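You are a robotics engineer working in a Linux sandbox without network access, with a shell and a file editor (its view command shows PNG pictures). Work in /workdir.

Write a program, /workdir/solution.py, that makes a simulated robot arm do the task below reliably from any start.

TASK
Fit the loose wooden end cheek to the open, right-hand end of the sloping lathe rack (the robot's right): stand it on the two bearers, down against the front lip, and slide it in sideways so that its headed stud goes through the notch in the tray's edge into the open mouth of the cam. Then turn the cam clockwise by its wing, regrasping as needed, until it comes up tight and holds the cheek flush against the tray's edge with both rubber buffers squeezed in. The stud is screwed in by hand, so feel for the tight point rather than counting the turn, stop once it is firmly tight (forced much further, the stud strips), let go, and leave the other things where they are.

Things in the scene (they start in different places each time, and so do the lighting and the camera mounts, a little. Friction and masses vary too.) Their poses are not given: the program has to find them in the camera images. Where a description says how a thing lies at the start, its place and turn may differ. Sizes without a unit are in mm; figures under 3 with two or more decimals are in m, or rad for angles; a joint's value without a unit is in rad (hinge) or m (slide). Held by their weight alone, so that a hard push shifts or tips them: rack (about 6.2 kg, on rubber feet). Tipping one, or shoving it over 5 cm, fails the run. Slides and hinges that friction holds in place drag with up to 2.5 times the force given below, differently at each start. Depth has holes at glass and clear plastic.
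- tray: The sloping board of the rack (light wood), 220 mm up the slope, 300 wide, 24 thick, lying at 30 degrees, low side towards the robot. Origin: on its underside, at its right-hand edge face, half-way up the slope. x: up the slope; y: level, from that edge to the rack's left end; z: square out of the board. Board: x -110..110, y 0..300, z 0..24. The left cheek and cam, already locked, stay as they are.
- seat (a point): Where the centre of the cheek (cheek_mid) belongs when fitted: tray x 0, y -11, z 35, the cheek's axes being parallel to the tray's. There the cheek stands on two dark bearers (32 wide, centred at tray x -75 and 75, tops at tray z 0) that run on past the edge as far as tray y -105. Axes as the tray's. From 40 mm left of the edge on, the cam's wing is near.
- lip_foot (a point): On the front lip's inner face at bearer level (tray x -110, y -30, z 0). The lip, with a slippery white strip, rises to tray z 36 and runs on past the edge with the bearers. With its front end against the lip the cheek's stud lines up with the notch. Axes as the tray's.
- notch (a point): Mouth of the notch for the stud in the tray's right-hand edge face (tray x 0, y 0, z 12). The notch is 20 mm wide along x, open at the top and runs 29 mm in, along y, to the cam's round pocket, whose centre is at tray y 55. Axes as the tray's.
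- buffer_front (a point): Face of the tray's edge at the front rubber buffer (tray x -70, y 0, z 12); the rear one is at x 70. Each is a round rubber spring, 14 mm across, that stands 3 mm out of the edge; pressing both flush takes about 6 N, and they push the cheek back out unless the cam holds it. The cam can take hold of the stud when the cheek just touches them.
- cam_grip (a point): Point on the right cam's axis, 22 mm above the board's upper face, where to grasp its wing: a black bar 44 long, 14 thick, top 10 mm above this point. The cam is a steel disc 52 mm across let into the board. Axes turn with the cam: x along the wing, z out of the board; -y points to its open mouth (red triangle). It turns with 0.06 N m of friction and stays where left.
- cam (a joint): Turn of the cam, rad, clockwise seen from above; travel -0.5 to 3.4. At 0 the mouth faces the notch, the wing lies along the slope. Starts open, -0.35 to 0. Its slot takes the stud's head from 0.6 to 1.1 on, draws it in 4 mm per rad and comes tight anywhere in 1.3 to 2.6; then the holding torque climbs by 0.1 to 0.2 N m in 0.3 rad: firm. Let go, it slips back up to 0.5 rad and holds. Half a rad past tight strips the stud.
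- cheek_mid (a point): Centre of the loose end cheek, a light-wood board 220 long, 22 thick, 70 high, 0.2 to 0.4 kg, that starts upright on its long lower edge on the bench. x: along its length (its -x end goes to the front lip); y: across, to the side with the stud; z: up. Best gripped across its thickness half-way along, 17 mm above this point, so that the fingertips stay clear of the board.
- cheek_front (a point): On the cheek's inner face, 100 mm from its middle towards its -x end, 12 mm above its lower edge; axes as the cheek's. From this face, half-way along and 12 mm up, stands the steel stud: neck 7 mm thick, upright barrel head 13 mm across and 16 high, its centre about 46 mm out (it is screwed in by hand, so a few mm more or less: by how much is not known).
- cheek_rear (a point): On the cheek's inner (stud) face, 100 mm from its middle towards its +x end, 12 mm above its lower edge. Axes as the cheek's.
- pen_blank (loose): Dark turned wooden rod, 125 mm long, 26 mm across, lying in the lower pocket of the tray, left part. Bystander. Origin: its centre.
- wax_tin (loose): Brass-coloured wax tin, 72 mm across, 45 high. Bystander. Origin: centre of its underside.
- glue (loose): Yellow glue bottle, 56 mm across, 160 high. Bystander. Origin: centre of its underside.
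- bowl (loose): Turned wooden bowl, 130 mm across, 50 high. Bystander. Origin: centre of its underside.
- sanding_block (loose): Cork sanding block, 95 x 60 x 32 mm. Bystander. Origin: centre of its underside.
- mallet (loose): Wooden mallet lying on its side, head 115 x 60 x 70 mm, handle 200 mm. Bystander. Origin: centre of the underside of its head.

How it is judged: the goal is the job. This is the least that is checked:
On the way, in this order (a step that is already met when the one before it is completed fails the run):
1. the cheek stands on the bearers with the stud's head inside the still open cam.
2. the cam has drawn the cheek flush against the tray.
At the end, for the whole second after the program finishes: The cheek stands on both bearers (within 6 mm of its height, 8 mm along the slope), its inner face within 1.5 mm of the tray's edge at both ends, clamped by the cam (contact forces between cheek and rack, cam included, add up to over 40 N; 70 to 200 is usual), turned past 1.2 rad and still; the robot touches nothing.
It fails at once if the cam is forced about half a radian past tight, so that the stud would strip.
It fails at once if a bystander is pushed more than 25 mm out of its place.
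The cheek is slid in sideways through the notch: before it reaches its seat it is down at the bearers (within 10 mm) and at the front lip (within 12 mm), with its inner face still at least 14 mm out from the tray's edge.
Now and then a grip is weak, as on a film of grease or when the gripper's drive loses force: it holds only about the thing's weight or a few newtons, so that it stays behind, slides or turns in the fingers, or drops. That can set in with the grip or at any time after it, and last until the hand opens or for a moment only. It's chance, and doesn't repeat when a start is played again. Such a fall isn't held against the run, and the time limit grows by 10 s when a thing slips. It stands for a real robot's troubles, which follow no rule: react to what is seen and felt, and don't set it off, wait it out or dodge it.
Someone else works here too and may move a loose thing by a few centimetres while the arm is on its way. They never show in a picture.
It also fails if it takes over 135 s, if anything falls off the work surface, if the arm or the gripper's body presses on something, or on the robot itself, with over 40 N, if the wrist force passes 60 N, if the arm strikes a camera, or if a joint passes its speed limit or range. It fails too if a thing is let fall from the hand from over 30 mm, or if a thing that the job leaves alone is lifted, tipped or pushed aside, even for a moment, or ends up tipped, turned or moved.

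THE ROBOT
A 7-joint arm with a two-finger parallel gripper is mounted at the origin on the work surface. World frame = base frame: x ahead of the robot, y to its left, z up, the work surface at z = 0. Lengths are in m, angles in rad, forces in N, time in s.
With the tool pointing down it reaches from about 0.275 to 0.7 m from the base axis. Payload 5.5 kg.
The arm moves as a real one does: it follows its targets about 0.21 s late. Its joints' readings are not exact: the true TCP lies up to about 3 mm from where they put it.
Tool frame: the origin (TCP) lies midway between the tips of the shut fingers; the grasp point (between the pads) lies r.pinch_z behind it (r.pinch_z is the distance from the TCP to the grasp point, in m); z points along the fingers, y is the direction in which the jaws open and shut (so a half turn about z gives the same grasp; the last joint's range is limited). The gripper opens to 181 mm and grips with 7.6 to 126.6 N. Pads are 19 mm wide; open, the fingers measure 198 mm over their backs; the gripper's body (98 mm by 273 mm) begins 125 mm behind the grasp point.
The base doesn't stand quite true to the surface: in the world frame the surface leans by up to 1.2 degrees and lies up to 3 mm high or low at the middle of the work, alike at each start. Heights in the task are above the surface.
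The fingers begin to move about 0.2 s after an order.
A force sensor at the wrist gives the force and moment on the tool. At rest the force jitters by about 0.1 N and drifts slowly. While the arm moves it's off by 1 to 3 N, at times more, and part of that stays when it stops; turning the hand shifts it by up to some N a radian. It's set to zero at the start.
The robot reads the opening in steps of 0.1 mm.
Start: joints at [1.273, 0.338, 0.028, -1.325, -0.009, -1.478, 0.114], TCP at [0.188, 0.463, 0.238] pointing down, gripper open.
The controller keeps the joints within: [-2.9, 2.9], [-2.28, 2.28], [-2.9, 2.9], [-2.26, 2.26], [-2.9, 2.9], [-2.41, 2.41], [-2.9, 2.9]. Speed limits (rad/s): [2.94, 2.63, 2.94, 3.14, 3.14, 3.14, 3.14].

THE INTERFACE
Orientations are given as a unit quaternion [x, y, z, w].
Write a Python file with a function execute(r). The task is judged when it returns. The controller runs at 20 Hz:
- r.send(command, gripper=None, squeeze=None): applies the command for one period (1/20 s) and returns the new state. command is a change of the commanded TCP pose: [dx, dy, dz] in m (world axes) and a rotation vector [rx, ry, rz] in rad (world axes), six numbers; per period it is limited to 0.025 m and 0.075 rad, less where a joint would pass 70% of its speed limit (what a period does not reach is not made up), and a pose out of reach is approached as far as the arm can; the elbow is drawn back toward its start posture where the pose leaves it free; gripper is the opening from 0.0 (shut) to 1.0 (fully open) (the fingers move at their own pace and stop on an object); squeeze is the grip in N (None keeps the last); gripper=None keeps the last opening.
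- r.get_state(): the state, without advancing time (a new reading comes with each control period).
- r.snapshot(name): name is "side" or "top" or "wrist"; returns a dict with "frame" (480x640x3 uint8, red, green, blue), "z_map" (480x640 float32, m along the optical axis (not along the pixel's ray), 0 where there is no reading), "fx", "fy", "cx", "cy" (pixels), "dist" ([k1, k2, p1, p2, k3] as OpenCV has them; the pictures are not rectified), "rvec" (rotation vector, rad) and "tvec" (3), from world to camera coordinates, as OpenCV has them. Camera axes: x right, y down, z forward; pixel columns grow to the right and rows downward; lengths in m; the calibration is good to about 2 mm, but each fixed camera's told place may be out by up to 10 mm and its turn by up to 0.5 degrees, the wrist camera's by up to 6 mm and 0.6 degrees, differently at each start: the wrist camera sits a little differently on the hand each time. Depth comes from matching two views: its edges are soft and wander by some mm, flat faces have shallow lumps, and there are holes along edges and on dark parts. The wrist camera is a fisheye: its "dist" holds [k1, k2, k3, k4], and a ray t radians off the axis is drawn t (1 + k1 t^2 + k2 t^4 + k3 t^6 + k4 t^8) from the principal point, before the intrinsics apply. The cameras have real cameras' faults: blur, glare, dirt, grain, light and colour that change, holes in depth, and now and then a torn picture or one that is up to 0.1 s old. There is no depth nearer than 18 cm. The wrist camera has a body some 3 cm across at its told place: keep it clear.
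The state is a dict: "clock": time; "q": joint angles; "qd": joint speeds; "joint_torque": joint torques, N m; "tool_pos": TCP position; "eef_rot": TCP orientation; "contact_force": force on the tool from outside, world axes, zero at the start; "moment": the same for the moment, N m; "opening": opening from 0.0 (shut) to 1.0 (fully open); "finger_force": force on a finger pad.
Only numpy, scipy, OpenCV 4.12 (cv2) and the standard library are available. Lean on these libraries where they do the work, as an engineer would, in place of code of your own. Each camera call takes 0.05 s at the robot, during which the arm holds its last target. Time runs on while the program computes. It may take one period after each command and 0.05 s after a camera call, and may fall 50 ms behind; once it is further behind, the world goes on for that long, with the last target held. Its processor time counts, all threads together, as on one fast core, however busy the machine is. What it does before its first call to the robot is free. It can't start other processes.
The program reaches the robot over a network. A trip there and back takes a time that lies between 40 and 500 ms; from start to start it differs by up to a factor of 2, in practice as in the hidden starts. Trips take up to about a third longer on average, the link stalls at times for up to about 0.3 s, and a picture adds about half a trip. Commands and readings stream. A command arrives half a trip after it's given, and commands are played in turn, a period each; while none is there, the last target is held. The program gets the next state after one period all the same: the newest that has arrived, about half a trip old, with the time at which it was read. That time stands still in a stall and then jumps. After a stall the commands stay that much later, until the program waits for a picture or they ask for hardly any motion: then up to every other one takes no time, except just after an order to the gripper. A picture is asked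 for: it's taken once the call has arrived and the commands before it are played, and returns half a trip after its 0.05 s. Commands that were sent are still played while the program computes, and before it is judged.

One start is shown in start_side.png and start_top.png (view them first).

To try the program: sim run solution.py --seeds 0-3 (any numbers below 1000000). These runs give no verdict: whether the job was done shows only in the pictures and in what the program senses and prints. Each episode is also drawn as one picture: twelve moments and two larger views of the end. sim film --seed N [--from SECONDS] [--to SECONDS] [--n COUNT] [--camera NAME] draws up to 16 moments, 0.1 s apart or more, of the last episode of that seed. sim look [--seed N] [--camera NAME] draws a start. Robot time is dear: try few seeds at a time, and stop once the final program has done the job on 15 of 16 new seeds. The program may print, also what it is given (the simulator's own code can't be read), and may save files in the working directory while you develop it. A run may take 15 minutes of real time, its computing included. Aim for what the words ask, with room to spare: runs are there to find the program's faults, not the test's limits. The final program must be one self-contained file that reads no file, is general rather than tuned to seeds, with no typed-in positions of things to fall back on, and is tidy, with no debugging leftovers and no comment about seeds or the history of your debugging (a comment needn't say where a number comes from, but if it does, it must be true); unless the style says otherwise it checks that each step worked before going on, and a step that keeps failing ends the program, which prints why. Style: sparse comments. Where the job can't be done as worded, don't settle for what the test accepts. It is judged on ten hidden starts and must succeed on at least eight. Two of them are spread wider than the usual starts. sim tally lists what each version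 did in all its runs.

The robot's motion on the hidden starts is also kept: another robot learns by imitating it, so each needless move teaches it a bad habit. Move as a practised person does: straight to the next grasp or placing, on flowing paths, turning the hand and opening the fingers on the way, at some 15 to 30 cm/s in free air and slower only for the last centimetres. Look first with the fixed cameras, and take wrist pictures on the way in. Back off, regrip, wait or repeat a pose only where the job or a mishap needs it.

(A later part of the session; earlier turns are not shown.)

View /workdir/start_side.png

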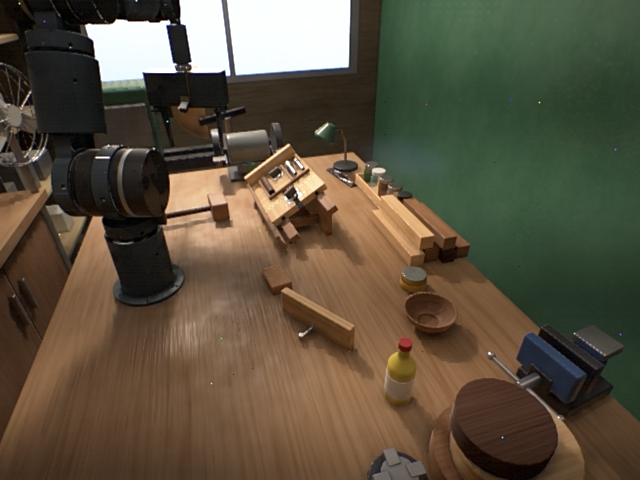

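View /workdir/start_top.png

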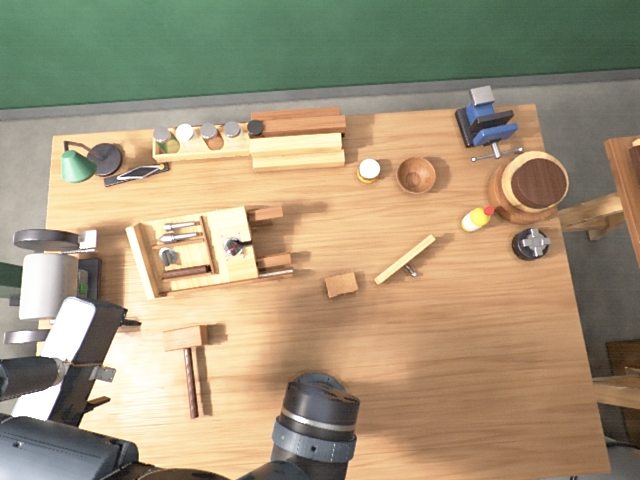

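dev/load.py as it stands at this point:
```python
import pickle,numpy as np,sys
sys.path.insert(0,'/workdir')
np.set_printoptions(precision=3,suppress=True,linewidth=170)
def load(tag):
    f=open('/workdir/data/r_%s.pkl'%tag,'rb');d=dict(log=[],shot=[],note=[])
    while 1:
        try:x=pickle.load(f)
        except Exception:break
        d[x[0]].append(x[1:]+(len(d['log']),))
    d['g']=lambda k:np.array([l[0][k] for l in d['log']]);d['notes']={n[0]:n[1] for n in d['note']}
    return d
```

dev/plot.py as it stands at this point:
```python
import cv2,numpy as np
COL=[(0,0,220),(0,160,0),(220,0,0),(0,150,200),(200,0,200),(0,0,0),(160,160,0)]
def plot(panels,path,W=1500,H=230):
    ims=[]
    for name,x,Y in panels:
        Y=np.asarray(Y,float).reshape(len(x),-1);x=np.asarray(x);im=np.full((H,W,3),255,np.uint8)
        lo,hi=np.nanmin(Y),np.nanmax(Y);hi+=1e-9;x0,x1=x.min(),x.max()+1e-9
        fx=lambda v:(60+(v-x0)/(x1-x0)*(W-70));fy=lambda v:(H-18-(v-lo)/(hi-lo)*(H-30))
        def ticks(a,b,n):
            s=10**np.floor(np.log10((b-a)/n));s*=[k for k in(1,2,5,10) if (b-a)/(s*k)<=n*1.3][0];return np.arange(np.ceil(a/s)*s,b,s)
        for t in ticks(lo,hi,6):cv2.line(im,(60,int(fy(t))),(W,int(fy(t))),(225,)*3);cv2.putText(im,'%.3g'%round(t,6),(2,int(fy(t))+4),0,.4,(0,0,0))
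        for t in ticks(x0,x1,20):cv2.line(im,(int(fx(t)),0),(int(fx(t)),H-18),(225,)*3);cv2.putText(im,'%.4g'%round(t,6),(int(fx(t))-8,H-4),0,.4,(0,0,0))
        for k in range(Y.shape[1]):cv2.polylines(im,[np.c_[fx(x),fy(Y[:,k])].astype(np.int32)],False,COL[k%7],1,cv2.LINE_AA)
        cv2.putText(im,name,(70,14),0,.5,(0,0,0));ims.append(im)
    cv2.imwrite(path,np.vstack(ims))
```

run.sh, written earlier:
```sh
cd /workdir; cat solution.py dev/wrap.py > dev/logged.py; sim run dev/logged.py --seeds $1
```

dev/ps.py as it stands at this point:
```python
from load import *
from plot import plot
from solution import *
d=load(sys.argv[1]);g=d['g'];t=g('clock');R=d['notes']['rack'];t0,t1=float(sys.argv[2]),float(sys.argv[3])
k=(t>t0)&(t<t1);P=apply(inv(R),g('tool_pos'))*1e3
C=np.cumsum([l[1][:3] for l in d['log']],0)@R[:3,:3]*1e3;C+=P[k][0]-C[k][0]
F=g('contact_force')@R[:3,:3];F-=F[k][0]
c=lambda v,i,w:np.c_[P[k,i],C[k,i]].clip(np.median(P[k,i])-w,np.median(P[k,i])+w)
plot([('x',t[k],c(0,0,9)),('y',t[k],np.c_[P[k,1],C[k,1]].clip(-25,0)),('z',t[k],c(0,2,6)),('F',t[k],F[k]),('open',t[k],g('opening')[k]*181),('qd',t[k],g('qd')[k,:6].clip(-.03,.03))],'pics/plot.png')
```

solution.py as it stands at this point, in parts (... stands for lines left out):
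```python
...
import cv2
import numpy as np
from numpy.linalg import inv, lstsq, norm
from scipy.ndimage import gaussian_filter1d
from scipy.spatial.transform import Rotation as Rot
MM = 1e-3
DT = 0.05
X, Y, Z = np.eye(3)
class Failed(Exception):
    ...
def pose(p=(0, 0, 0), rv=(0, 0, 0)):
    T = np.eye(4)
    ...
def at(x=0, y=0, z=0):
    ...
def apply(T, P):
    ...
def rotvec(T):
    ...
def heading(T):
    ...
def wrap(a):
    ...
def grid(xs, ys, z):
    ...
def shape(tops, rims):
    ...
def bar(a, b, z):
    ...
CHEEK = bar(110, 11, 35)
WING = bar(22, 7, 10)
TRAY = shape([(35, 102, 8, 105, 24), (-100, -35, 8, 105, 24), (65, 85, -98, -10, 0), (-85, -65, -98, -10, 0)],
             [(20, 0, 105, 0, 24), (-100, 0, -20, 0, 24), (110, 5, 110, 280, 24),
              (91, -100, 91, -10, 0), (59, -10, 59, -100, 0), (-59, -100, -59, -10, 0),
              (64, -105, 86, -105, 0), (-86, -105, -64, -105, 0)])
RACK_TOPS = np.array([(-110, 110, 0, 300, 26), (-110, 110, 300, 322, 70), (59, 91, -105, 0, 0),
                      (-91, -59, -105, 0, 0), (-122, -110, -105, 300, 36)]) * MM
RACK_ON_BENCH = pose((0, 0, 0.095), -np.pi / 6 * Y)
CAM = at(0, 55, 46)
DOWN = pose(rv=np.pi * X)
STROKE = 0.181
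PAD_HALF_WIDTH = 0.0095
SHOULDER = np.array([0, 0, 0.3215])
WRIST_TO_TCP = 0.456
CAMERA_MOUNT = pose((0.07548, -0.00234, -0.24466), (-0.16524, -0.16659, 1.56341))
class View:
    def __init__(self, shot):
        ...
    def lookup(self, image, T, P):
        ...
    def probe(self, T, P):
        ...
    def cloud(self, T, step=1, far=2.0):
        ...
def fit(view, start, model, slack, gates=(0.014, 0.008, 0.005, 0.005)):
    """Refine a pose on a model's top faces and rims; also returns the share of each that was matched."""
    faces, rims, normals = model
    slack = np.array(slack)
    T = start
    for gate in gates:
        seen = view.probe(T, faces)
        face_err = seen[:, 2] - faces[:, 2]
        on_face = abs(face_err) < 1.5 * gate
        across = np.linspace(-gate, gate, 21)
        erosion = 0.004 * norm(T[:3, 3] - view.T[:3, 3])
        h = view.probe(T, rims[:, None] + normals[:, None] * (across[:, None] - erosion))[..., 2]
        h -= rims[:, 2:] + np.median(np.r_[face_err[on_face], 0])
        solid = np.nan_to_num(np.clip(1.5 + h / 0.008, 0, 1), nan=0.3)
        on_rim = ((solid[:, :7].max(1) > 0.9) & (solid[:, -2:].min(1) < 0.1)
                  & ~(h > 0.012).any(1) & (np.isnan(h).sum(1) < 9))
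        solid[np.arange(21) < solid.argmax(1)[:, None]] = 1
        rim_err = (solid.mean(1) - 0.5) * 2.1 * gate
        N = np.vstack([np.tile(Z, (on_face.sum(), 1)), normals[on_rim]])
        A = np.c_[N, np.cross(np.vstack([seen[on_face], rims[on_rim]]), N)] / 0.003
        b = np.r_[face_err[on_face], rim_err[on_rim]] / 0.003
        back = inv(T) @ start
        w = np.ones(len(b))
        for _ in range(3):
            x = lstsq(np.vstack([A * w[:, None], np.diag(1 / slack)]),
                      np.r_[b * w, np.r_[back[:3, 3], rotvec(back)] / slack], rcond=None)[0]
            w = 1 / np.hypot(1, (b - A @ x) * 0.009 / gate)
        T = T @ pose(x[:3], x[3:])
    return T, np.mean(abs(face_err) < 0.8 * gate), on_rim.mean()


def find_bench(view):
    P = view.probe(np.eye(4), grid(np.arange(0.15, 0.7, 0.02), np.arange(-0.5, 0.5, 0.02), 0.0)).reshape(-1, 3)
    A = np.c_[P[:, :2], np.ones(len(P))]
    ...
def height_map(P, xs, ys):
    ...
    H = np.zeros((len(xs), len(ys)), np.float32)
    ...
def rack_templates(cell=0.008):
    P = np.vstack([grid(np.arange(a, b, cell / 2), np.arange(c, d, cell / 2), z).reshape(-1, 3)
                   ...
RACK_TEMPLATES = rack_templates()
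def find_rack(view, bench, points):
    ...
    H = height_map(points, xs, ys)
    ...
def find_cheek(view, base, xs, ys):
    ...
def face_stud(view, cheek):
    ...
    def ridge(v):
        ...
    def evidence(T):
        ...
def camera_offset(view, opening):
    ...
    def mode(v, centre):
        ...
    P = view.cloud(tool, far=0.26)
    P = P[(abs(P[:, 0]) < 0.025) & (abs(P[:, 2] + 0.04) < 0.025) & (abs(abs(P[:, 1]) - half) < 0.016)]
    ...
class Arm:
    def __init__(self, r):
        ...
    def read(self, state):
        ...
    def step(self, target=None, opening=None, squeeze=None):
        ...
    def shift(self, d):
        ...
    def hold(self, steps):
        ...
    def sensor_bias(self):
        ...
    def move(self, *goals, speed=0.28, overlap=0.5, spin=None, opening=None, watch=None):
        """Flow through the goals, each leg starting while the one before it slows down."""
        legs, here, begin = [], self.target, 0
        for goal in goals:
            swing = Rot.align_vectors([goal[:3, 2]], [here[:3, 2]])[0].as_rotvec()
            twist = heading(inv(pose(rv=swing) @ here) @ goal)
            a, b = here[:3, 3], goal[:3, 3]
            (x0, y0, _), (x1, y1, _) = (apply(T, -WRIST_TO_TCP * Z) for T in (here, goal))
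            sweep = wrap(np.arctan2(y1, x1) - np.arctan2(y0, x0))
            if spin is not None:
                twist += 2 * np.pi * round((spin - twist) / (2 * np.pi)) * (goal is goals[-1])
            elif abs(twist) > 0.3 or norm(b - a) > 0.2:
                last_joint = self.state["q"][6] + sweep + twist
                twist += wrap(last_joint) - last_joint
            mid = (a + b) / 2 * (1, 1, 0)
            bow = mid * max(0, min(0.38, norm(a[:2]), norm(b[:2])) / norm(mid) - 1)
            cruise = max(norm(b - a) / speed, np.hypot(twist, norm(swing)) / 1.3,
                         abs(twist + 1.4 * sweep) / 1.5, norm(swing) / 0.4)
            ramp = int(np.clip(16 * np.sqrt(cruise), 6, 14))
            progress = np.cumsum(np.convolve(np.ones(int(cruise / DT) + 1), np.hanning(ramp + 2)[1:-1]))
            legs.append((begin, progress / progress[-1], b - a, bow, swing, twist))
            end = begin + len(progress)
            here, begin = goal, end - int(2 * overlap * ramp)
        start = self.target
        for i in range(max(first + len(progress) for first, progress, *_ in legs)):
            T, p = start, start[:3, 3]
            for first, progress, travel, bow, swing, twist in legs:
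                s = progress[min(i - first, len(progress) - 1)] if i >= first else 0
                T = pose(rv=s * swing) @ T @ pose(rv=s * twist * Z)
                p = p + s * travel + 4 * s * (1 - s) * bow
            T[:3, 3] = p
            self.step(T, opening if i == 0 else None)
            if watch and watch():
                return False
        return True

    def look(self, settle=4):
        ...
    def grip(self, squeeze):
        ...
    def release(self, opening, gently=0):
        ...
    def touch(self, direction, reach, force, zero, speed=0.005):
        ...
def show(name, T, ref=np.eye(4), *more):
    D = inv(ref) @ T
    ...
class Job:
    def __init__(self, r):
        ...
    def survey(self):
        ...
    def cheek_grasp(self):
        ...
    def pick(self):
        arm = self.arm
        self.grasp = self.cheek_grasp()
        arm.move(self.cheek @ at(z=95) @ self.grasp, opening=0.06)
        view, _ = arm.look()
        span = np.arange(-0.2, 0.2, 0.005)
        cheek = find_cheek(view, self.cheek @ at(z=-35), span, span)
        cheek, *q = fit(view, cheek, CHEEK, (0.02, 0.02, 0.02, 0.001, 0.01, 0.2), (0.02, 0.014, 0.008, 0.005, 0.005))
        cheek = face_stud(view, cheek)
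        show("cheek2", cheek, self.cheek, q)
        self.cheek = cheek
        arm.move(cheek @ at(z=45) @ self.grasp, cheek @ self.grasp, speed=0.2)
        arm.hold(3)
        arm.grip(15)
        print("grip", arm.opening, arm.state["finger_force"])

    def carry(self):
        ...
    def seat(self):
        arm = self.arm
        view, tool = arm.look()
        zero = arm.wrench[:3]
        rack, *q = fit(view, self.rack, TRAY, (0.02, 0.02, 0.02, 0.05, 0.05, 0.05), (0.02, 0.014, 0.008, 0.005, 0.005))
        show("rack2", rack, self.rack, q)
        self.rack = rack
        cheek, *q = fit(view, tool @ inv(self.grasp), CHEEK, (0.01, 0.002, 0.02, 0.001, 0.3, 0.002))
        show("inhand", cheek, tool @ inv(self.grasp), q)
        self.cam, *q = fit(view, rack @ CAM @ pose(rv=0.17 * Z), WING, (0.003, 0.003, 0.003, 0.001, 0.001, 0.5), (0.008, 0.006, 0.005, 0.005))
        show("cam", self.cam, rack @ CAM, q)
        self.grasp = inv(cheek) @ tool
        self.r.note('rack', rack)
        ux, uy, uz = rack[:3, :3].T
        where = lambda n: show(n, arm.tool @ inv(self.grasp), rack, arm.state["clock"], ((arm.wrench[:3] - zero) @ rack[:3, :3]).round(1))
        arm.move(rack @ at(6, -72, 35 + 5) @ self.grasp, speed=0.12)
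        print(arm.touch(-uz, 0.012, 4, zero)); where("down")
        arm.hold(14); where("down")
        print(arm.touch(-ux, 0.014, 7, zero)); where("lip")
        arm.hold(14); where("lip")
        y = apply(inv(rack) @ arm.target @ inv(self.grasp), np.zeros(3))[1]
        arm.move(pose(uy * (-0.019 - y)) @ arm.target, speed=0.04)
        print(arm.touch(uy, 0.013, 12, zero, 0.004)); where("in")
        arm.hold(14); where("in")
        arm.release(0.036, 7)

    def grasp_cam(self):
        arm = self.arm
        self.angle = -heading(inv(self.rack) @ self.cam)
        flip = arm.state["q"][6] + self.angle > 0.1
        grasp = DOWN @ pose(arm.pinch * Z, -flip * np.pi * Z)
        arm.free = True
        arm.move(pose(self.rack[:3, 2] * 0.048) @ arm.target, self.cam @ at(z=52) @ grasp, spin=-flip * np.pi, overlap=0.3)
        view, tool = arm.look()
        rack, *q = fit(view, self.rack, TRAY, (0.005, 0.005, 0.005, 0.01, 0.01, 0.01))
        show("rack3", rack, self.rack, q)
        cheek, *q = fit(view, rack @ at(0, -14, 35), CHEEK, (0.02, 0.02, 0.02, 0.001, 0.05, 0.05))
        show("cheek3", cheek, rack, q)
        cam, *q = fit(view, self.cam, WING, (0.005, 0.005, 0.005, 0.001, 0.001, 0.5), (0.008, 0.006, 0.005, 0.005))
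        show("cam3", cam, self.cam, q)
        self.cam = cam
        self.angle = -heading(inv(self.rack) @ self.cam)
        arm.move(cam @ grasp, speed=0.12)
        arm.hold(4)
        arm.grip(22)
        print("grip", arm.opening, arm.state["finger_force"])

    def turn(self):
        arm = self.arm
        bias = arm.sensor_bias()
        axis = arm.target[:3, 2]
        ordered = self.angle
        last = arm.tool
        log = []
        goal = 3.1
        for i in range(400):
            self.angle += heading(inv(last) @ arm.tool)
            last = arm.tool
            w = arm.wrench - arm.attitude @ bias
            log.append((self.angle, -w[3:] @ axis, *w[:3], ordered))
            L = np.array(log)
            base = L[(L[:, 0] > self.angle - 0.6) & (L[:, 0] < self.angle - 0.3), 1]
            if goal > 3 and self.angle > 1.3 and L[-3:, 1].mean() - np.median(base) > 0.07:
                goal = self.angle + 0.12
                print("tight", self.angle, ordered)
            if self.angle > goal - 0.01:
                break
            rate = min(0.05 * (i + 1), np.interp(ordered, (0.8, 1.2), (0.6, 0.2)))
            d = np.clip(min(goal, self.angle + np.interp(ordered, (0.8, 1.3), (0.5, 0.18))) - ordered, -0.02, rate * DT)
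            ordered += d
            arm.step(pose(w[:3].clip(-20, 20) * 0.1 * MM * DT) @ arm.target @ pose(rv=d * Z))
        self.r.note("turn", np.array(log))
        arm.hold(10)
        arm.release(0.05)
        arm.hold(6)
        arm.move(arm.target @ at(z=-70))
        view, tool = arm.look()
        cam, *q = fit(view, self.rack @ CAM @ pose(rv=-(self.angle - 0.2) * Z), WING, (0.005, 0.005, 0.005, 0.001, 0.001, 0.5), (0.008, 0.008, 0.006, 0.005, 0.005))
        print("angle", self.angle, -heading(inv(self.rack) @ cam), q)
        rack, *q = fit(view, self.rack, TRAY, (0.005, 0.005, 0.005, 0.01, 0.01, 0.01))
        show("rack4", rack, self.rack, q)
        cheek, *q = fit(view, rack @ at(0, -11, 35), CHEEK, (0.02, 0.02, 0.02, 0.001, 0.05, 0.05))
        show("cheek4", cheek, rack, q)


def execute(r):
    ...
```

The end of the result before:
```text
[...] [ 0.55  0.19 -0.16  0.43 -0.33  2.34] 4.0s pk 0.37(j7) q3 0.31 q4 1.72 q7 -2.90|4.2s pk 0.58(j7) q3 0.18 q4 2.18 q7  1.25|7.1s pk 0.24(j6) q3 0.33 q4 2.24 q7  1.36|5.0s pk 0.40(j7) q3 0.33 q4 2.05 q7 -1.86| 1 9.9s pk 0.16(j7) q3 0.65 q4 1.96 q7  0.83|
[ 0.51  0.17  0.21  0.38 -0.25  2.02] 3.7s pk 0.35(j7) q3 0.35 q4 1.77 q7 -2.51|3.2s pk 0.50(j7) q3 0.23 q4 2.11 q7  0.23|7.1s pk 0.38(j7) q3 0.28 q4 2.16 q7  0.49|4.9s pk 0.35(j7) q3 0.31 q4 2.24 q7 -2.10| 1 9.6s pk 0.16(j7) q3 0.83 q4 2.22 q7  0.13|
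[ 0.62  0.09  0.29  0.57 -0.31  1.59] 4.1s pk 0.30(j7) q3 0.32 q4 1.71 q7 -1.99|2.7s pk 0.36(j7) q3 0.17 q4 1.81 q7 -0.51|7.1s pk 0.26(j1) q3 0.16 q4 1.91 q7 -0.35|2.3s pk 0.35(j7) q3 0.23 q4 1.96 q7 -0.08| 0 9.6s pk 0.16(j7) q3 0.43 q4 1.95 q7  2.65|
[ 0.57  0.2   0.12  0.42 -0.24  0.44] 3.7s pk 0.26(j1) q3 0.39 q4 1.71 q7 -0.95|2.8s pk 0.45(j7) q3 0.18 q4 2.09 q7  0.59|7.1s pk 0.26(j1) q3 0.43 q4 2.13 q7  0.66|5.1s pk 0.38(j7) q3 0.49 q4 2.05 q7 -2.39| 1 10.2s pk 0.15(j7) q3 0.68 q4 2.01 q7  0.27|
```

```bash
cd /workdir; python3 - <<'E'
s=open('/workdir/solution.py').read()
s=s.replace("twist += wrap(last_joint) - last_joint","twist += wrap(last_joint - 0.2) + 0.2 - last_joint")
s=s.replace("> 0.375:","> 0.40:")
s=s.replace('''        erosion = 0.004 * norm(T[:3, 3] - view.T[:3, 3])
        h = view.probe(T, rims[:, None] + normals[:, None] * (across[:, None] - erosion))[..., 2]
''','''        # Soft depth eats into a rim, unless the side below it is in view.
        sight = apply(inv(T), view.T[:3, 3]) - rims
        side = np.maximum((sight * normals).sum(1) / sight[:, 2], 0)
        bulge = 0.008 * side - 0.004 * sight[:, 2] * np.exp(-10 * side)
        h = view.probe(T, rims[:, None] + normals[:, None] * (across + bulge[:, None])[..., None])[..., 2]
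''')
s=s.replace("arm.grip(15)","arm.grip(12)")
s=s.replace("flip = arm.state[\"q\"][6] + self.angle > 0.1","flip = int(arm.state[\"q\"][6] > 0)")
old=s[s.index("        print(arm.touch(-uz"):s.index("    def grasp_cam")]
new='''        print(arm.touch(-uz, 0.012, 4, zero, 0.007)); where("down")
        print(arm.touch(-ux, 0.014, 6, zero, 0.007)); where("lip")
        arm.step(opening=arm.opening + 0.4 * MM)
        y = apply(inv(rack) @ arm.target @ inv(self.grasp), np.zeros(3))[1]
        arm.move(pose(uy * (-0.019 - y)) @ arm.target, speed=0.05)
        print(arm.touch(uy, 0.016, 7, zero, 0.005)); where("in")
        arm.release(0.036, 7); where("in")

'''
s=s.replace(old,new)
open('/workdir/solution.py','w').write(s)
E
sh dev/run.sh 0; python3 dev/ps.py 071679 9.5 20; cp pics/plot.png pics/h.png
cat > dev/pt.py <<'E'
from load import *
from plot import plot
P=[]
for tag in sys.argv[1:]:
    d=load(tag);L=d['notes']['turn'];P+=[('torque '+tag,L[:,0],L[:,1]),('F',L[:,0],L[:,2:5])]
if len(sys.argv)==2:
    g=d['g'];t=g('clock');e=[n[2] for n in d['note'] if n[0]=='turn'][0];k=slice(e-len(L)-25,e+40)
    from scipy.spatial.transform import Rotation as Rot
    R=Rot.from_quat(g('eef_rot')[k]).inv()
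    P+=[('Mz',t[k],-R.apply(g('moment')[k])[:,2]),('Ftool',t[k],R.apply(g('contact_force')[k])),('open',t[k],(g('opening')[k]*181).clip(0,18)),('p',t[k],((g('tool_pos')[k]-g('tool_pos')[e])*1e3).clip(-5,5))]
plot(P,'pics/plot.png')
E
python3 dev/pt.py 071679
```

View /workdir/pics/h.png

View /workdir/pics/plot.png

```text
seed 0: ran (37.93 s, 0.09 s of it while the program computed)
  peaks (forces smoothed over 0.04 s; joint_speed as a share of its limit): {'wrist_N': 39.37, 'joint_speed': 0.6}
  printed:
    tag 071679
    rack [569.3 149.1  96.5] [ -2.1 -30.4 -11.8]
    cheek [ 503.7 -223.    31.7] [ 0.1 -0.7 57.1]
    lean 0.03490658503988659
    look 4.6417 [-0.0037  0.0015 -0.0028] [ 1.0591 -0.4844 -0.2575] [ 0.0002  0.0016 -0.0027] [-0.1996  0.5651 -0.1702 -1.3202  0.0715 -1.2644 -1.3644]
    cheek2 [3.7 3.5 2.9] [ 0.  -0.2  1.9] [np.float64(0.9121621621621622), np.float64(0.8813559322033898)]
    grip 0.021964416058394158 12.00794130563736
    look 9.8167 None [ 0.7281 -0.7619 -0.7503] [ 0.0006  0.0013 -0.0004] [ 0.7631  0.057  -0.2251 -2.0741 -0.4932 -0.6846  1.0843]
    rack2 [-2.1 -0.6  4.9] [ 0.  -0.4  0.6] [np.float64(0.6245901639344262), np.float64(0.6368159203980099)]
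    inhand [0.3 0.6 0.6] [-0.  0.  0.] [np.float64(0.6486486486486487), np.float64(0.4067796610169492)]
    cam [-0.3 -0.1 -0.2] [-0.  -0.   8.8] [np.float64(1.0), np.float64(1.0)]
    True
    down [  5.6 -72.4  34. ] [-0.1 -0.   0. ] 12.225 [-3.5 -1.4 26.3]
    True
    lip [ -0.2 -70.8  35.3] [ 0.1 -0.2 -0.1] 13.9667 [10.2 -0.7  2.8]
    True
    in [ -0.4 -11.5  34.6] [ 0.  -0.  -0.1] 17.5667 [ 7.4 -7.3  8. ]
    in [ -1.5 -10.7  34.6] [-0.1  0.1 -0. ] 18.3667 [ 1.6 -0.2  3.1]
    look 22.6833 [-0.0038  0.0014 -0.0009] [-1.4663 -0.4642 -0.4882] [ 0.0017 -0.0012 -0.0018] [ 0.8571  0.2155 -0.074  -1.9898 -0.6609 -0.7248 -1.8524]
    rack3 [-0.2 -1.   0.2] [-0.9 -0.2 -0.2] [np.float64(0.6475409836065574), np.float64(0.26865671641791045)]
    cheek3 [  0.8 -14.1  34.8] [ 0.   0.  -0.1] [np.float64(0.7567567567567568), np.float64(0.7288135593220338)]
    cam3 [ 0.1 -1.  -0.5] [ 0.  -0.  -2.8] [np.float64(0.9523809523809523), np.float64(0.9615384615384616)]
    grip 0.013872262773722627 22.02743947505951
    tight 2.111091264658503 2.25589834477609
    look 36.45 None [-1.9078  1.6598  1.3236] [-0.0024 -0.0025  0.0011] [ 1.3217  0.3982 -0.6258 -1.8203 -0.3178 -0.6939  0.278 ]
    angle 2.2213551032784244 2.23920891470095 [np.float64(0.9523809523809523), np.float64(1.0)]
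    rack4 [-1.   0.   0.3] [-0.3  0.4 -0.3] [np.float64(0.6540983606557377), np.float64(0.3482587064676617)]
    cheek4 [ -1.3 -10.9  34.8] [0.  0.2 0.7] [np.float64(0.36486486486486486), np.float64(0.3813559322033898)]
seed 0 drawn, picture: /workdir/pics/film_10_0.png
1 run
```

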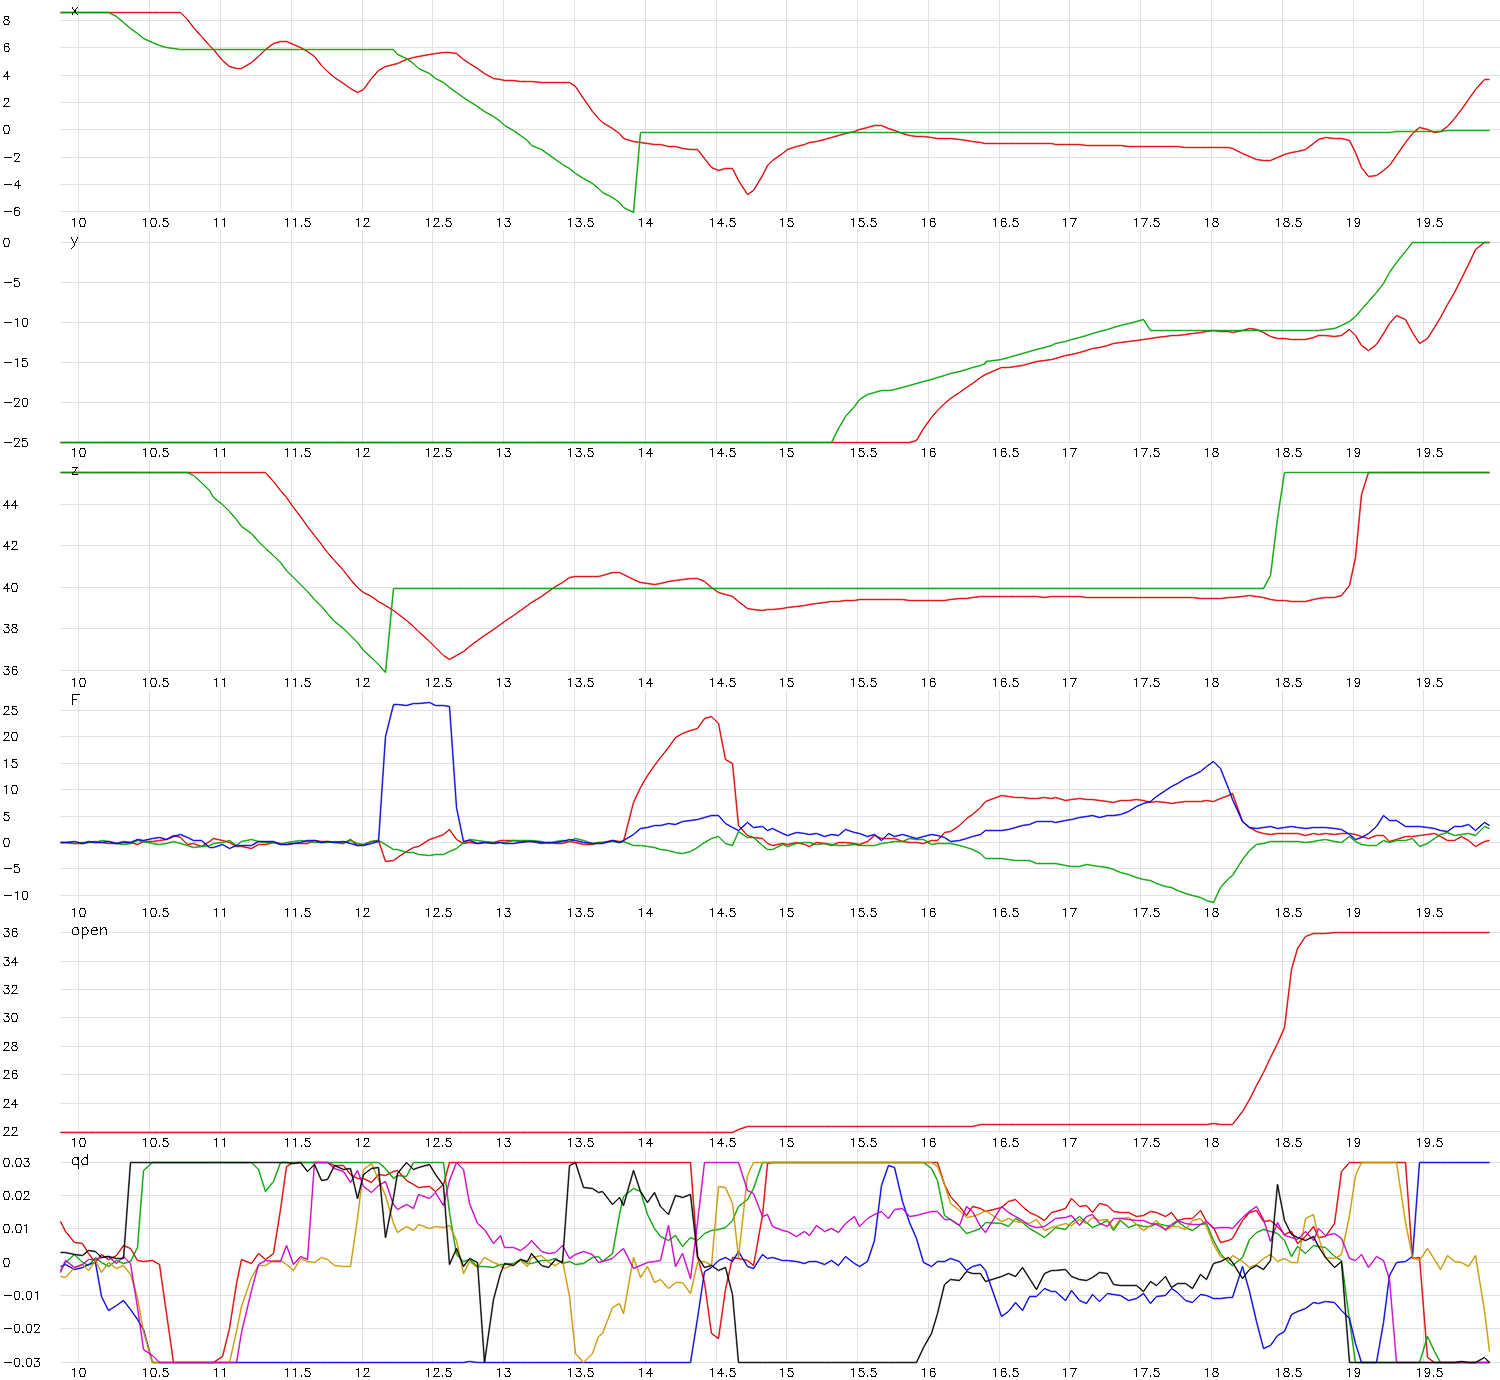

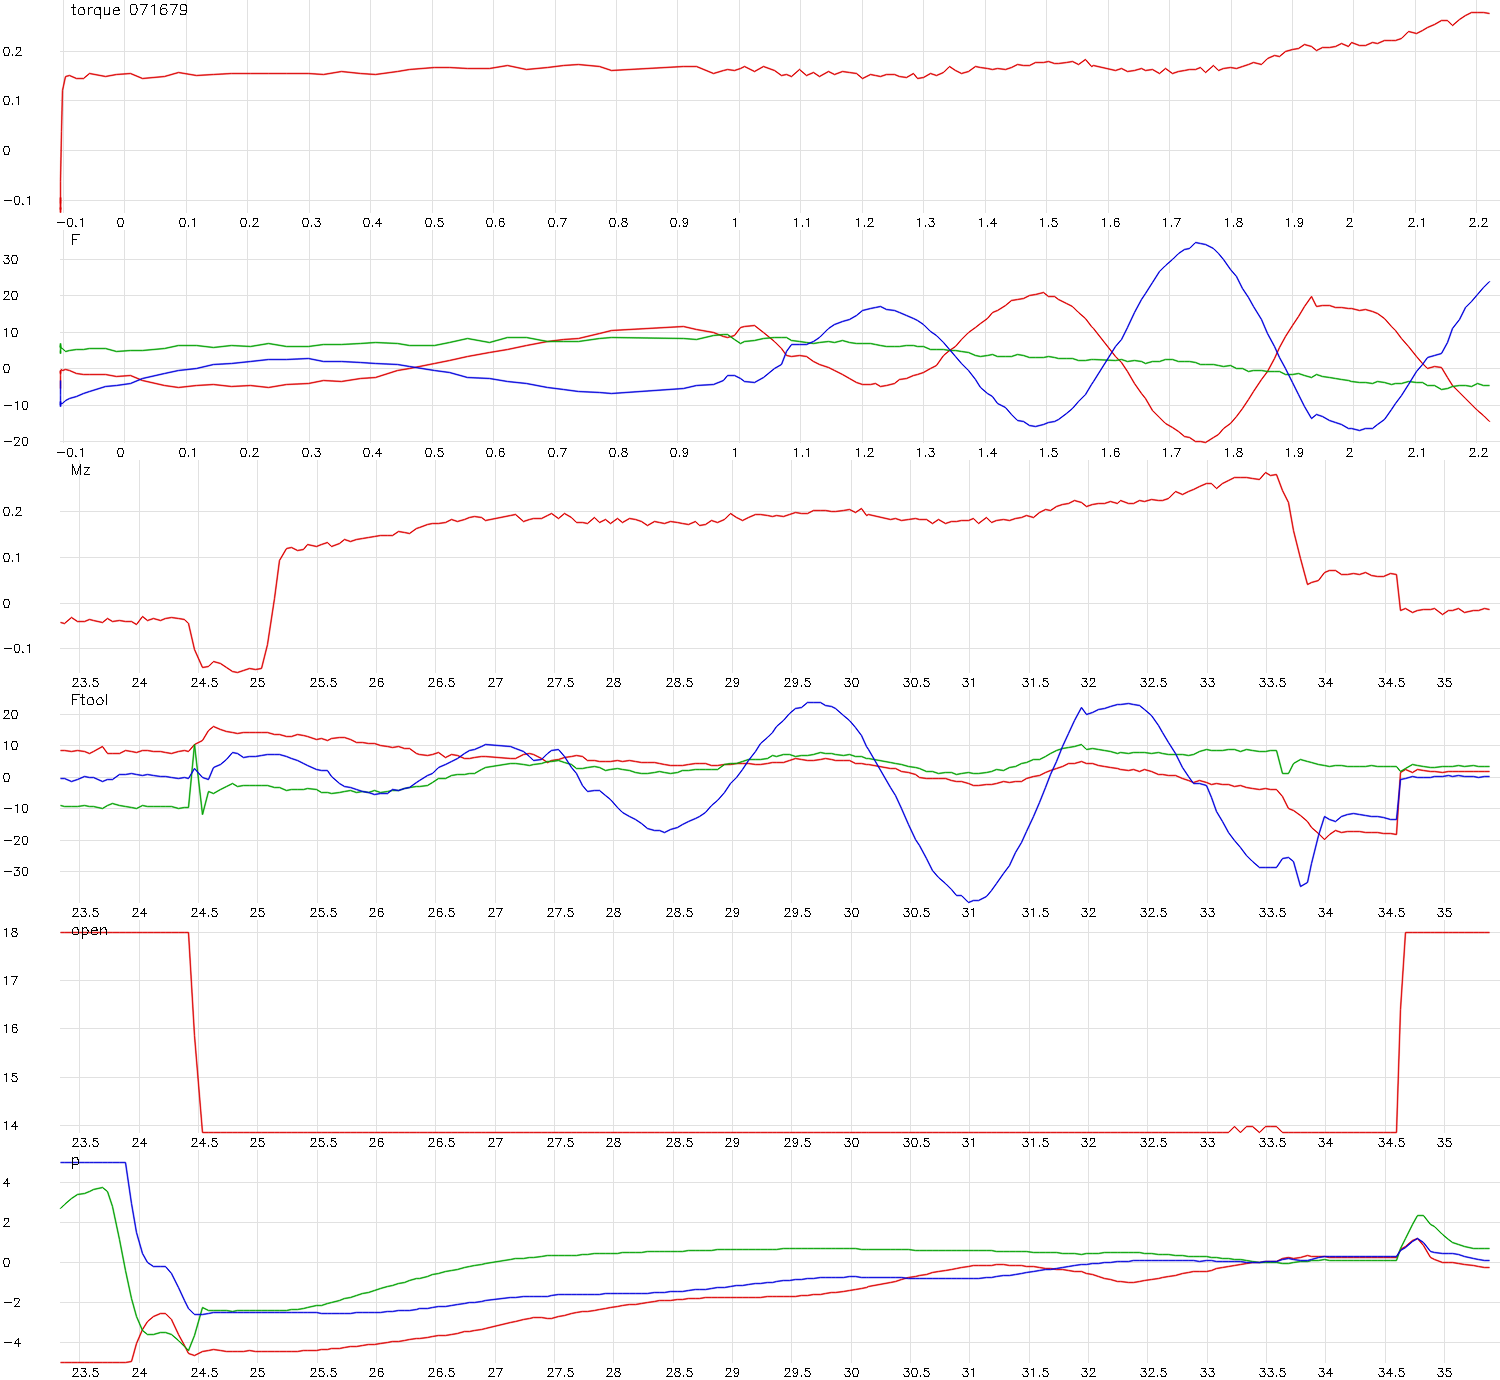

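```bash
cd /workdir; python3 - <<'E'
s=open('/workdir/solution.py').read()
s=s.replace("arm.step(pose(w[:3].clip(-20, 20) * 0.1 * MM * DT) @","give = (w[:3] - 0.85 * axis * (w[:3] @ axis)) * 0.12 * MM\n            arm.step(pose(give * DT) @")
s=s.replace("arm.step(opening=arm.opening + 0.4 * MM)","arm.step(opening=arm.opening + 0.4 * MM, squeeze=25)")
s=s.replace("print(arm.touch(uy, 0.016, 7, zero, 0.005))","print(arm.touch(uy, 0.009, 14, zero, 0.006))")
s=s.replace("self.angle + 0.12","self.angle + 0.1")
open('/workdir/solution.py','w').write(s)
E
sh dev/run.sh 1-4
```

```text
seed 1: ran (43.62 s, 0.14 s of it while the program computed)
  peaks (forces smoothed over 0.04 s; joint_speed as a share of its limit): {'wrist_N': 31.47, 'joint_speed': 0.41}
  printed:
    tag 011589
    rack [610.7 205.2  94.9] [  3.8 -30.9  11.2]
    cheek [ 470.  -383.9   22.9] [ 0.4 -1.1 53.2]
    lean 0.0
    look 4.9333 [-0.003  -0.0036 -0.0031] [ 1.25   -0.4246 -0.3177] [-0.      0.0015 -0.0026] [-0.5612  0.6806 -0.104  -1.1252  0.0892 -1.336  -1.594 ]
    cheek2 [ -7.8 -11.4   8.4] [0.  0.1 0.5] [np.float64(0.8108108108108109), np.float64(0.7711864406779662)]
    grip 0.02206950895819509 11.928598433732986
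    look 10.2167 None [ 0.9288  0.3095 -1.019 ] [0.     0.0016 0.0011] [ 0.4415  0.1263 -0.1001 -1.9684 -0.1038 -0.5098  0.2234]
    rack2 [  8.2 -12.5   0.3] [-0.4 -0.   0.3] [np.float64(0.6311475409836066), np.float64(0.5870646766169154)]
    inhand [-0.3  0.9  2. ] [-0.   0.3  0. ] [np.float64(0.6418918918918919), np.float64(0.3983050847457627)]
    cam [1.  0.2 0.1] [-0.  0. 17.] [np.float64(0.9047619047619048), np.float64(0.9615384615384616)]
    True
    down [  5.  -70.3  45.7] [ 0.   0.1 -0. ] 11.4667 [ 0.8  3.4 23.6]
    False
    lip [ -7.4 -71.8  49. ] [ 0.  -0.1 -0. ] 14.9667 [-0.4  0.7  0.3]
    False
    in [ -7.3 -10.   49.1] [-0.  -0.1  0. ] 19.7167 [1.1 0.2 2.8]
    in [-7.5 -9.8 49. ] [-0.  -0.1 -0. ] 20.3667 [1.1 0.1 2.7]
    look 24.5917 [-0.0029 -0.0042 -0.0014] [ 0.0689 -0.8799 -0.3567] [ 0.002   0.0016 -0.0013] [ 0.637   0.1833 -0.0015 -2.001  -0.462  -0.5023 -2.6524]
    rack3 [0.8 0.2 0.4] [-0.1 -0.2 -0.2] [np.float64(0.6311475409836066), np.float64(0.3880597014925373)]
    cheek3 [-6.  -2.7  3.4] [ 0.  11.2 -0.5] [np.float64(0.21621621621621623), np.float64(0.03389830508474576)]
    cam3 [-0.4 -0.3 -0.5] [0.  0.  0.1] [np.float64(1.0), np.float64(1.0)]
    grip 0.013872262773722627 21.94969654083252
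    look 42.2 None [0.6574 1.2962 0.3645] [-0.0024  0.0014  0.0008] [ 1.1418  0.3497 -0.5932 -1.8203 -0.041  -0.5245  0.4126]
    angle 3.0906573054205917 3.0820919519192973 [np.float64(0.9047619047619048), np.float64(0.9615384615384616)]
    rack4 [0.9 1.1 0.3] [ 0.1  0.1 -0. ] [np.float64(0.6983606557377049), np.float64(0.6467661691542289)]
    cheek4 [ -0. -11.  35.] [-0.  0.  0.] [np.float64(0.0), np.float64(0.0)]
seed 2: ran (37.1 s, 0.14 s of it while the program computed)
  peaks (forces smoothed over 0.04 s; joint_speed as a share of its limit): {'wrist_N': 35.62, 'joint_speed': 0.62}; upsets: ['cheek was moved 19 mm at 4.0 s']
  printed:
    tag 099583
    rack [588.1 139.5 106.3] [ -2.1 -31.   -9.9]
    cheek [ 437.6 -313.6   38.8] [ 0.2 -1.1 35.4]
    lean 0.017453292519943295
    look 4.95 [-0.0049  0.0011  0.    ] [ 1.0015 -0.5135  0.1989] [ 0.0007  0.0012 -0.0022] [-0.3936  0.5452 -0.2165 -1.3386  0.1193 -1.2675 -1.2348]
    cheek2 [  4.4 -18.4  -5.7] [ 0.  -0.1  0.3] [np.float64(0.9121621621621622), np.float64(0.8983050847457628)]
    grip 0.021964416058394158 11.98291540145874
    look 10.1 None [ 1.6151 -0.2059 -1.5653] [0.0011 0.003  0.0012] [ 0.5493  0.0153 -0.0575 -2.1021 -0.5194 -0.6553  1.0273]
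    rack2 [-5.3 -1.8 -4.5] [-0.4  0.3 -0.1] [np.float64(0.6163934426229508), np.float64(0.6467661691542289)]
    inhand [-0.8 -0.5 -2.7] [ 0.   0.1 -0. ] [np.float64(0.6486486486486487), np.float64(0.423728813559322)]
    cam [-0.3 -0.5 -0.4] [-0.  -0.  14.3] [np.float64(1.0), np.float64(1.0)]
    True
    down [  6.3 -72.   33.7] [-0.  -0.1 -0. ] 12.6833 [-3.1 -1.7 28.2]
    True
    lip [ -0.2 -70.7  34.6] [ 0.1 -0.2  0.1] 14.5 [8.4 0.1 2. ]
    False
    in [ -0.1 -10.8  34.2] [-0.1 -0.  -0. ] 19.25 [ 3.4 -3.5  6.6]
    in [-0.2 -9.5 34.2] [ 0. -0.  0.] 20.15 [ 0.8 -1.4  3.6]
    look 24.7 [-0.0048  0.0012  0.    ] [-0.8874 -0.6927 -0.4299] [ 0.0019  0.     -0.0009] [ 0.7876  0.2288 -0.0577 -1.9734 -0.6549 -0.7    -2.0167]
    rack3 [-3.   2.5 -0.3] [ 0.5  0.1 -0.2] [np.float64(0.6622950819672131), np.float64(0.2736318407960199)]
    cheek3 [  1.2 -14.3  34.7] [ 0.   0.1 -0.2] [np.float64(0.777027027027027), np.float64(0.7372881355932204)]
    cam3 [-1.3  2.1  0. ] [-0. -0.  3.] [np.float64(1.0), np.float64(1.0)]
    grip 0.013872262773722627 21.937547028064728
    tight 1.5290940409632645 1.6533481831563497
    look 35.6167 None [-2.5542  0.7067  0.6131] [-0.0008 -0.003   0.0013] [ 1.256   0.405  -0.6075 -1.8097 -0.3057 -0.6708 -0.3919]
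    angle 1.6336931987075753 1.627241556755718 [np.float64(1.0), np.float64(1.0)]
    rack4 [-1.4  0.   0.2] [ 0.2 -0.2 -0.2] [np.float64(0.6114754098360655), np.float64(0.13930348258706468)]
    cheek4 [ 0.  -9.2 34.7] [-0.   0.2 -0.3] [np.float64(0.10810810810810811), np.float64(0.1271186440677966)]
seed 3: ran (37.96 s, 0.31 s of it while the program computed)
  peaks (forces smoothed over 0.04 s; joint_speed as a share of its limit): {'wrist_N': 22.16, 'joint_speed': 0.53}; upsets: ['cheek was moved 25 mm at 3.0 s']
  printed:
    tag 076850
    rack [588.7 126.9  95.1] [  0.9 -30.9   2.4]
    cheek [ 428.9 -206.8   29.2] [-0.5 -0.6 77.7]
    lean 0.017453292519943295
    look 4.4417 [-0.0011 -0.0001 -0.0012] [ 1.6409 -0.3893 -0.3749] [ 0.0002  0.0026 -0.0017] [-0.1436  0.4141 -0.2537 -1.5771  0.1003 -1.1501 -1.7735]
    cheek2 [25.7 19.2  5.6] [ 0.  -0.3  1.2] [np.float64(0.9391891891891891), np.float64(0.9067796610169492)]
    grip 0.021964416058394158 12.00682282447815
    look 9.3417 None [ 0.2458  0.2435 -0.3334] [-0.0004 -0.0001  0.0003] [ 0.5084  0.0672 -0.2231 -2.0386 -0.2032 -0.5383  0.3945]
    rack2 [4.1 4.1 4.6] [ 0.3  0.  -0.2] [np.float64(0.6377049180327868), np.float64(0.6169154228855721)]
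    inhand [-1.3  0.   1.4] [-0.   0.2 -0. ] [np.float64(0.6148648648648649), np.float64(0.423728813559322)]
    cam [-0.7  0.1 -0.2] [-0.   0.  18.4] [np.float64(0.9523809523809523), np.float64(1.0)]
    True
    down [  6.5 -71.8  34.7] [-0.  -0.1 -0. ] 11.65 [-2.   1.5 23.7]
    True
    lip [  0.4 -71.7  35.5] [ 0.  -0.2  0. ] 13.15 [ 8.2 -1.2  0.1]
    False
    in [  0.9 -10.7  35.3] [-0.1 -0.1 -0.2] 17.9 [ 1.6 -6.5  9.3]
    in [ 0.9 -9.9 35.2] [-0.  -0.1 -0.2] 18.55 [ 2.1 -2.8  4.3]
    look 22.8417 [-0.0009  0.     -0.0003] [-2.9616 -0.7319 -1.5799] [ 0.0013 -0.0031 -0.0005] [ 0.7293  0.1347 -0.1121 -2.0671 -0.5366 -0.5348 -2.4728]
    rack3 [-0.8 -0.9 -0.1] [-0.4 -0.3  0.2] [np.float64(0.6704918032786885), np.float64(0.2935323383084577)]
    cheek3 [ -0.1 -13.7  35. ] [ 0.  -0.  -0.3] [np.float64(0.8108108108108109), np.float64(0.7288135593220338)]
    cam3 [-0.4 -0.3 -0.4] [ 0. -0.  0.] [np.float64(1.0), np.float64(1.0)]
    grip 0.013872262773722627 21.912150979042053
    tight 2.2446034719141004 2.3372399013116185
    look 36.5333 None [-1.5828 -0.0036  1.3576] [-0.0002 -0.002   0.0002] [ 1.2826  0.343  -0.7427 -1.884  -0.0956 -0.5397 -0.1435]
    angle 2.3380862593203005 2.3031633819977984 [np.float64(1.0), np.float64(1.0)]
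    rack4 [-0.   0.9 -0.2] [-0.1  0.1  0.1] [np.float64(0.6491803278688525), np.float64(0.4427860696517413)]
    cheek4 [ -0.7 -11.3  34.7] [ 0. -0.  0.] [np.float64(0.3581081081081081), np.float64(0.3983050847457627)]
seed 4: ran (34.3 s, 0.12 s of it while the program computed)
  peaks (forces smoothed over 0.04 s; joint_speed as a share of its limit): {'wrist_N': 25.37, 'joint_speed': 0.52}
  printed:
    tag 054068
    rack [593.2  16.6  88.2] [ -1.5 -30.5 -10.1]
    cheek [ 559.2 -257.6   22.6] [-0.3 -1.1 86.7]
    lean 0.05235987755982989
    look 4.825 [0.0006 0.0003 0.0018] [ 0.7182  0.6191 -0.5182] [-0.0008  0.0012 -0.0027] [-0.2834  0.6622 -0.0696 -1.1625  0.0076 -1.2917 -1.8545]
    cheek2 [-2.3 -7.  10.4] [0.  0.1 0.5] [np.float64(0.7702702702702703), np.float64(0.7457627118644068)]
    grip 0.021964416058394158 11.97782188653946
    look 9.6833 None [ 0.4192  1.3397 -0.6596] [-0.0017  0.0006  0.0012] [ 0.5211  0.1464 -0.4465 -1.9586 -0.0784 -0.5841  0.3311]
    rack2 [11.9 -1.6  3.7] [-0.6 -0.5  0.4] [np.float64(0.6508196721311476), np.float64(0.5223880597014925)]
    inhand [-0.9  0.5  1. ] [-0.   0.3 -0. ] [np.float64(0.5945945945945946), np.float64(0.4152542372881356)]
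    cam [-0.1 -0.6 -0.3] [ 0.  -0.  12.9] [np.float64(1.0), np.float64(1.0)]
    True
    down [  7.  -71.7  34.3] [ 0.  -0.1 -0. ] 12.0417 [-0.3  0.4 24.1]
    True
    lip [  6.9 -71.6  32.5] [ 0.  -0.1 -0.1] 12.6917 [ 7.1 -0.4 26. ]
    False
    in [  8.3 -11.7  35.1] [-0.2 -0.1 -0.1] 17.4417 [ 1.1 -3.5  6.5]
    in [ 8.1 -9.8 34.9] [-0.1 -0.1  0. ] 18.0917 [ 3.  -2.9  4.8]
    look 22.2917 [0.0004 0.0002 0.004 ] [-0.5539 -1.2148 -0.9247] [ 0.0025 -0.0001 -0.0023] [ 0.5379  0.1407 -0.105  -2.0818 -0.5751 -0.5356 -2.3107]
    rack3 [0.  0.2 0.7] [-0.2 -0.2  0.1] [np.float64(0.5836065573770491), np.float64(0.23880597014925373)]
    cheek3 [  0.3 -14.1  34.6] [-0.  -0.  -0.3] [np.float64(0.722972972972973), np.float64(0.6949152542372882)]
    cam3 [-0.4  0.1  0.7] [-0.  -0.   0.2] [np.float64(1.0), np.float64(1.0)]
    grip 0.013872262773722627 21.961622536182404
    tight 1.6440581491642419 1.738371984896035
    look 32.875 None [-1.1037 -1.1419  1.4468] [ 0.0018 -0.0014 -0.0001] [ 1.1025  0.3501 -0.7448 -1.8953 -0.1205 -0.535  -0.6872]
    angle 1.7356592749415802 1.7325863434946098 [np.float64(1.0), np.float64(0.9615384615384616)]
    rack4 [0.4 0.  0.8] [-0.2  0.2  0. ] [np.float64(0.6131147540983607), np.float64(0.208955223880597)]
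    cheek4 [ -0. -11.  35.] [ 0. -0. -0.] [np.float64(0.0), np.float64(0.01694915254237288)]
seed 1 drawn, picture: /workdir/pics/film_14_1.png
seed 2 drawn, picture: /workdir/pics/film_14_2.png
seed 3 drawn, picture: /workdir/pics/film_14_3.png
seed 4 drawn, picture: /workdir/pics/film_14_4.png
4 run
```

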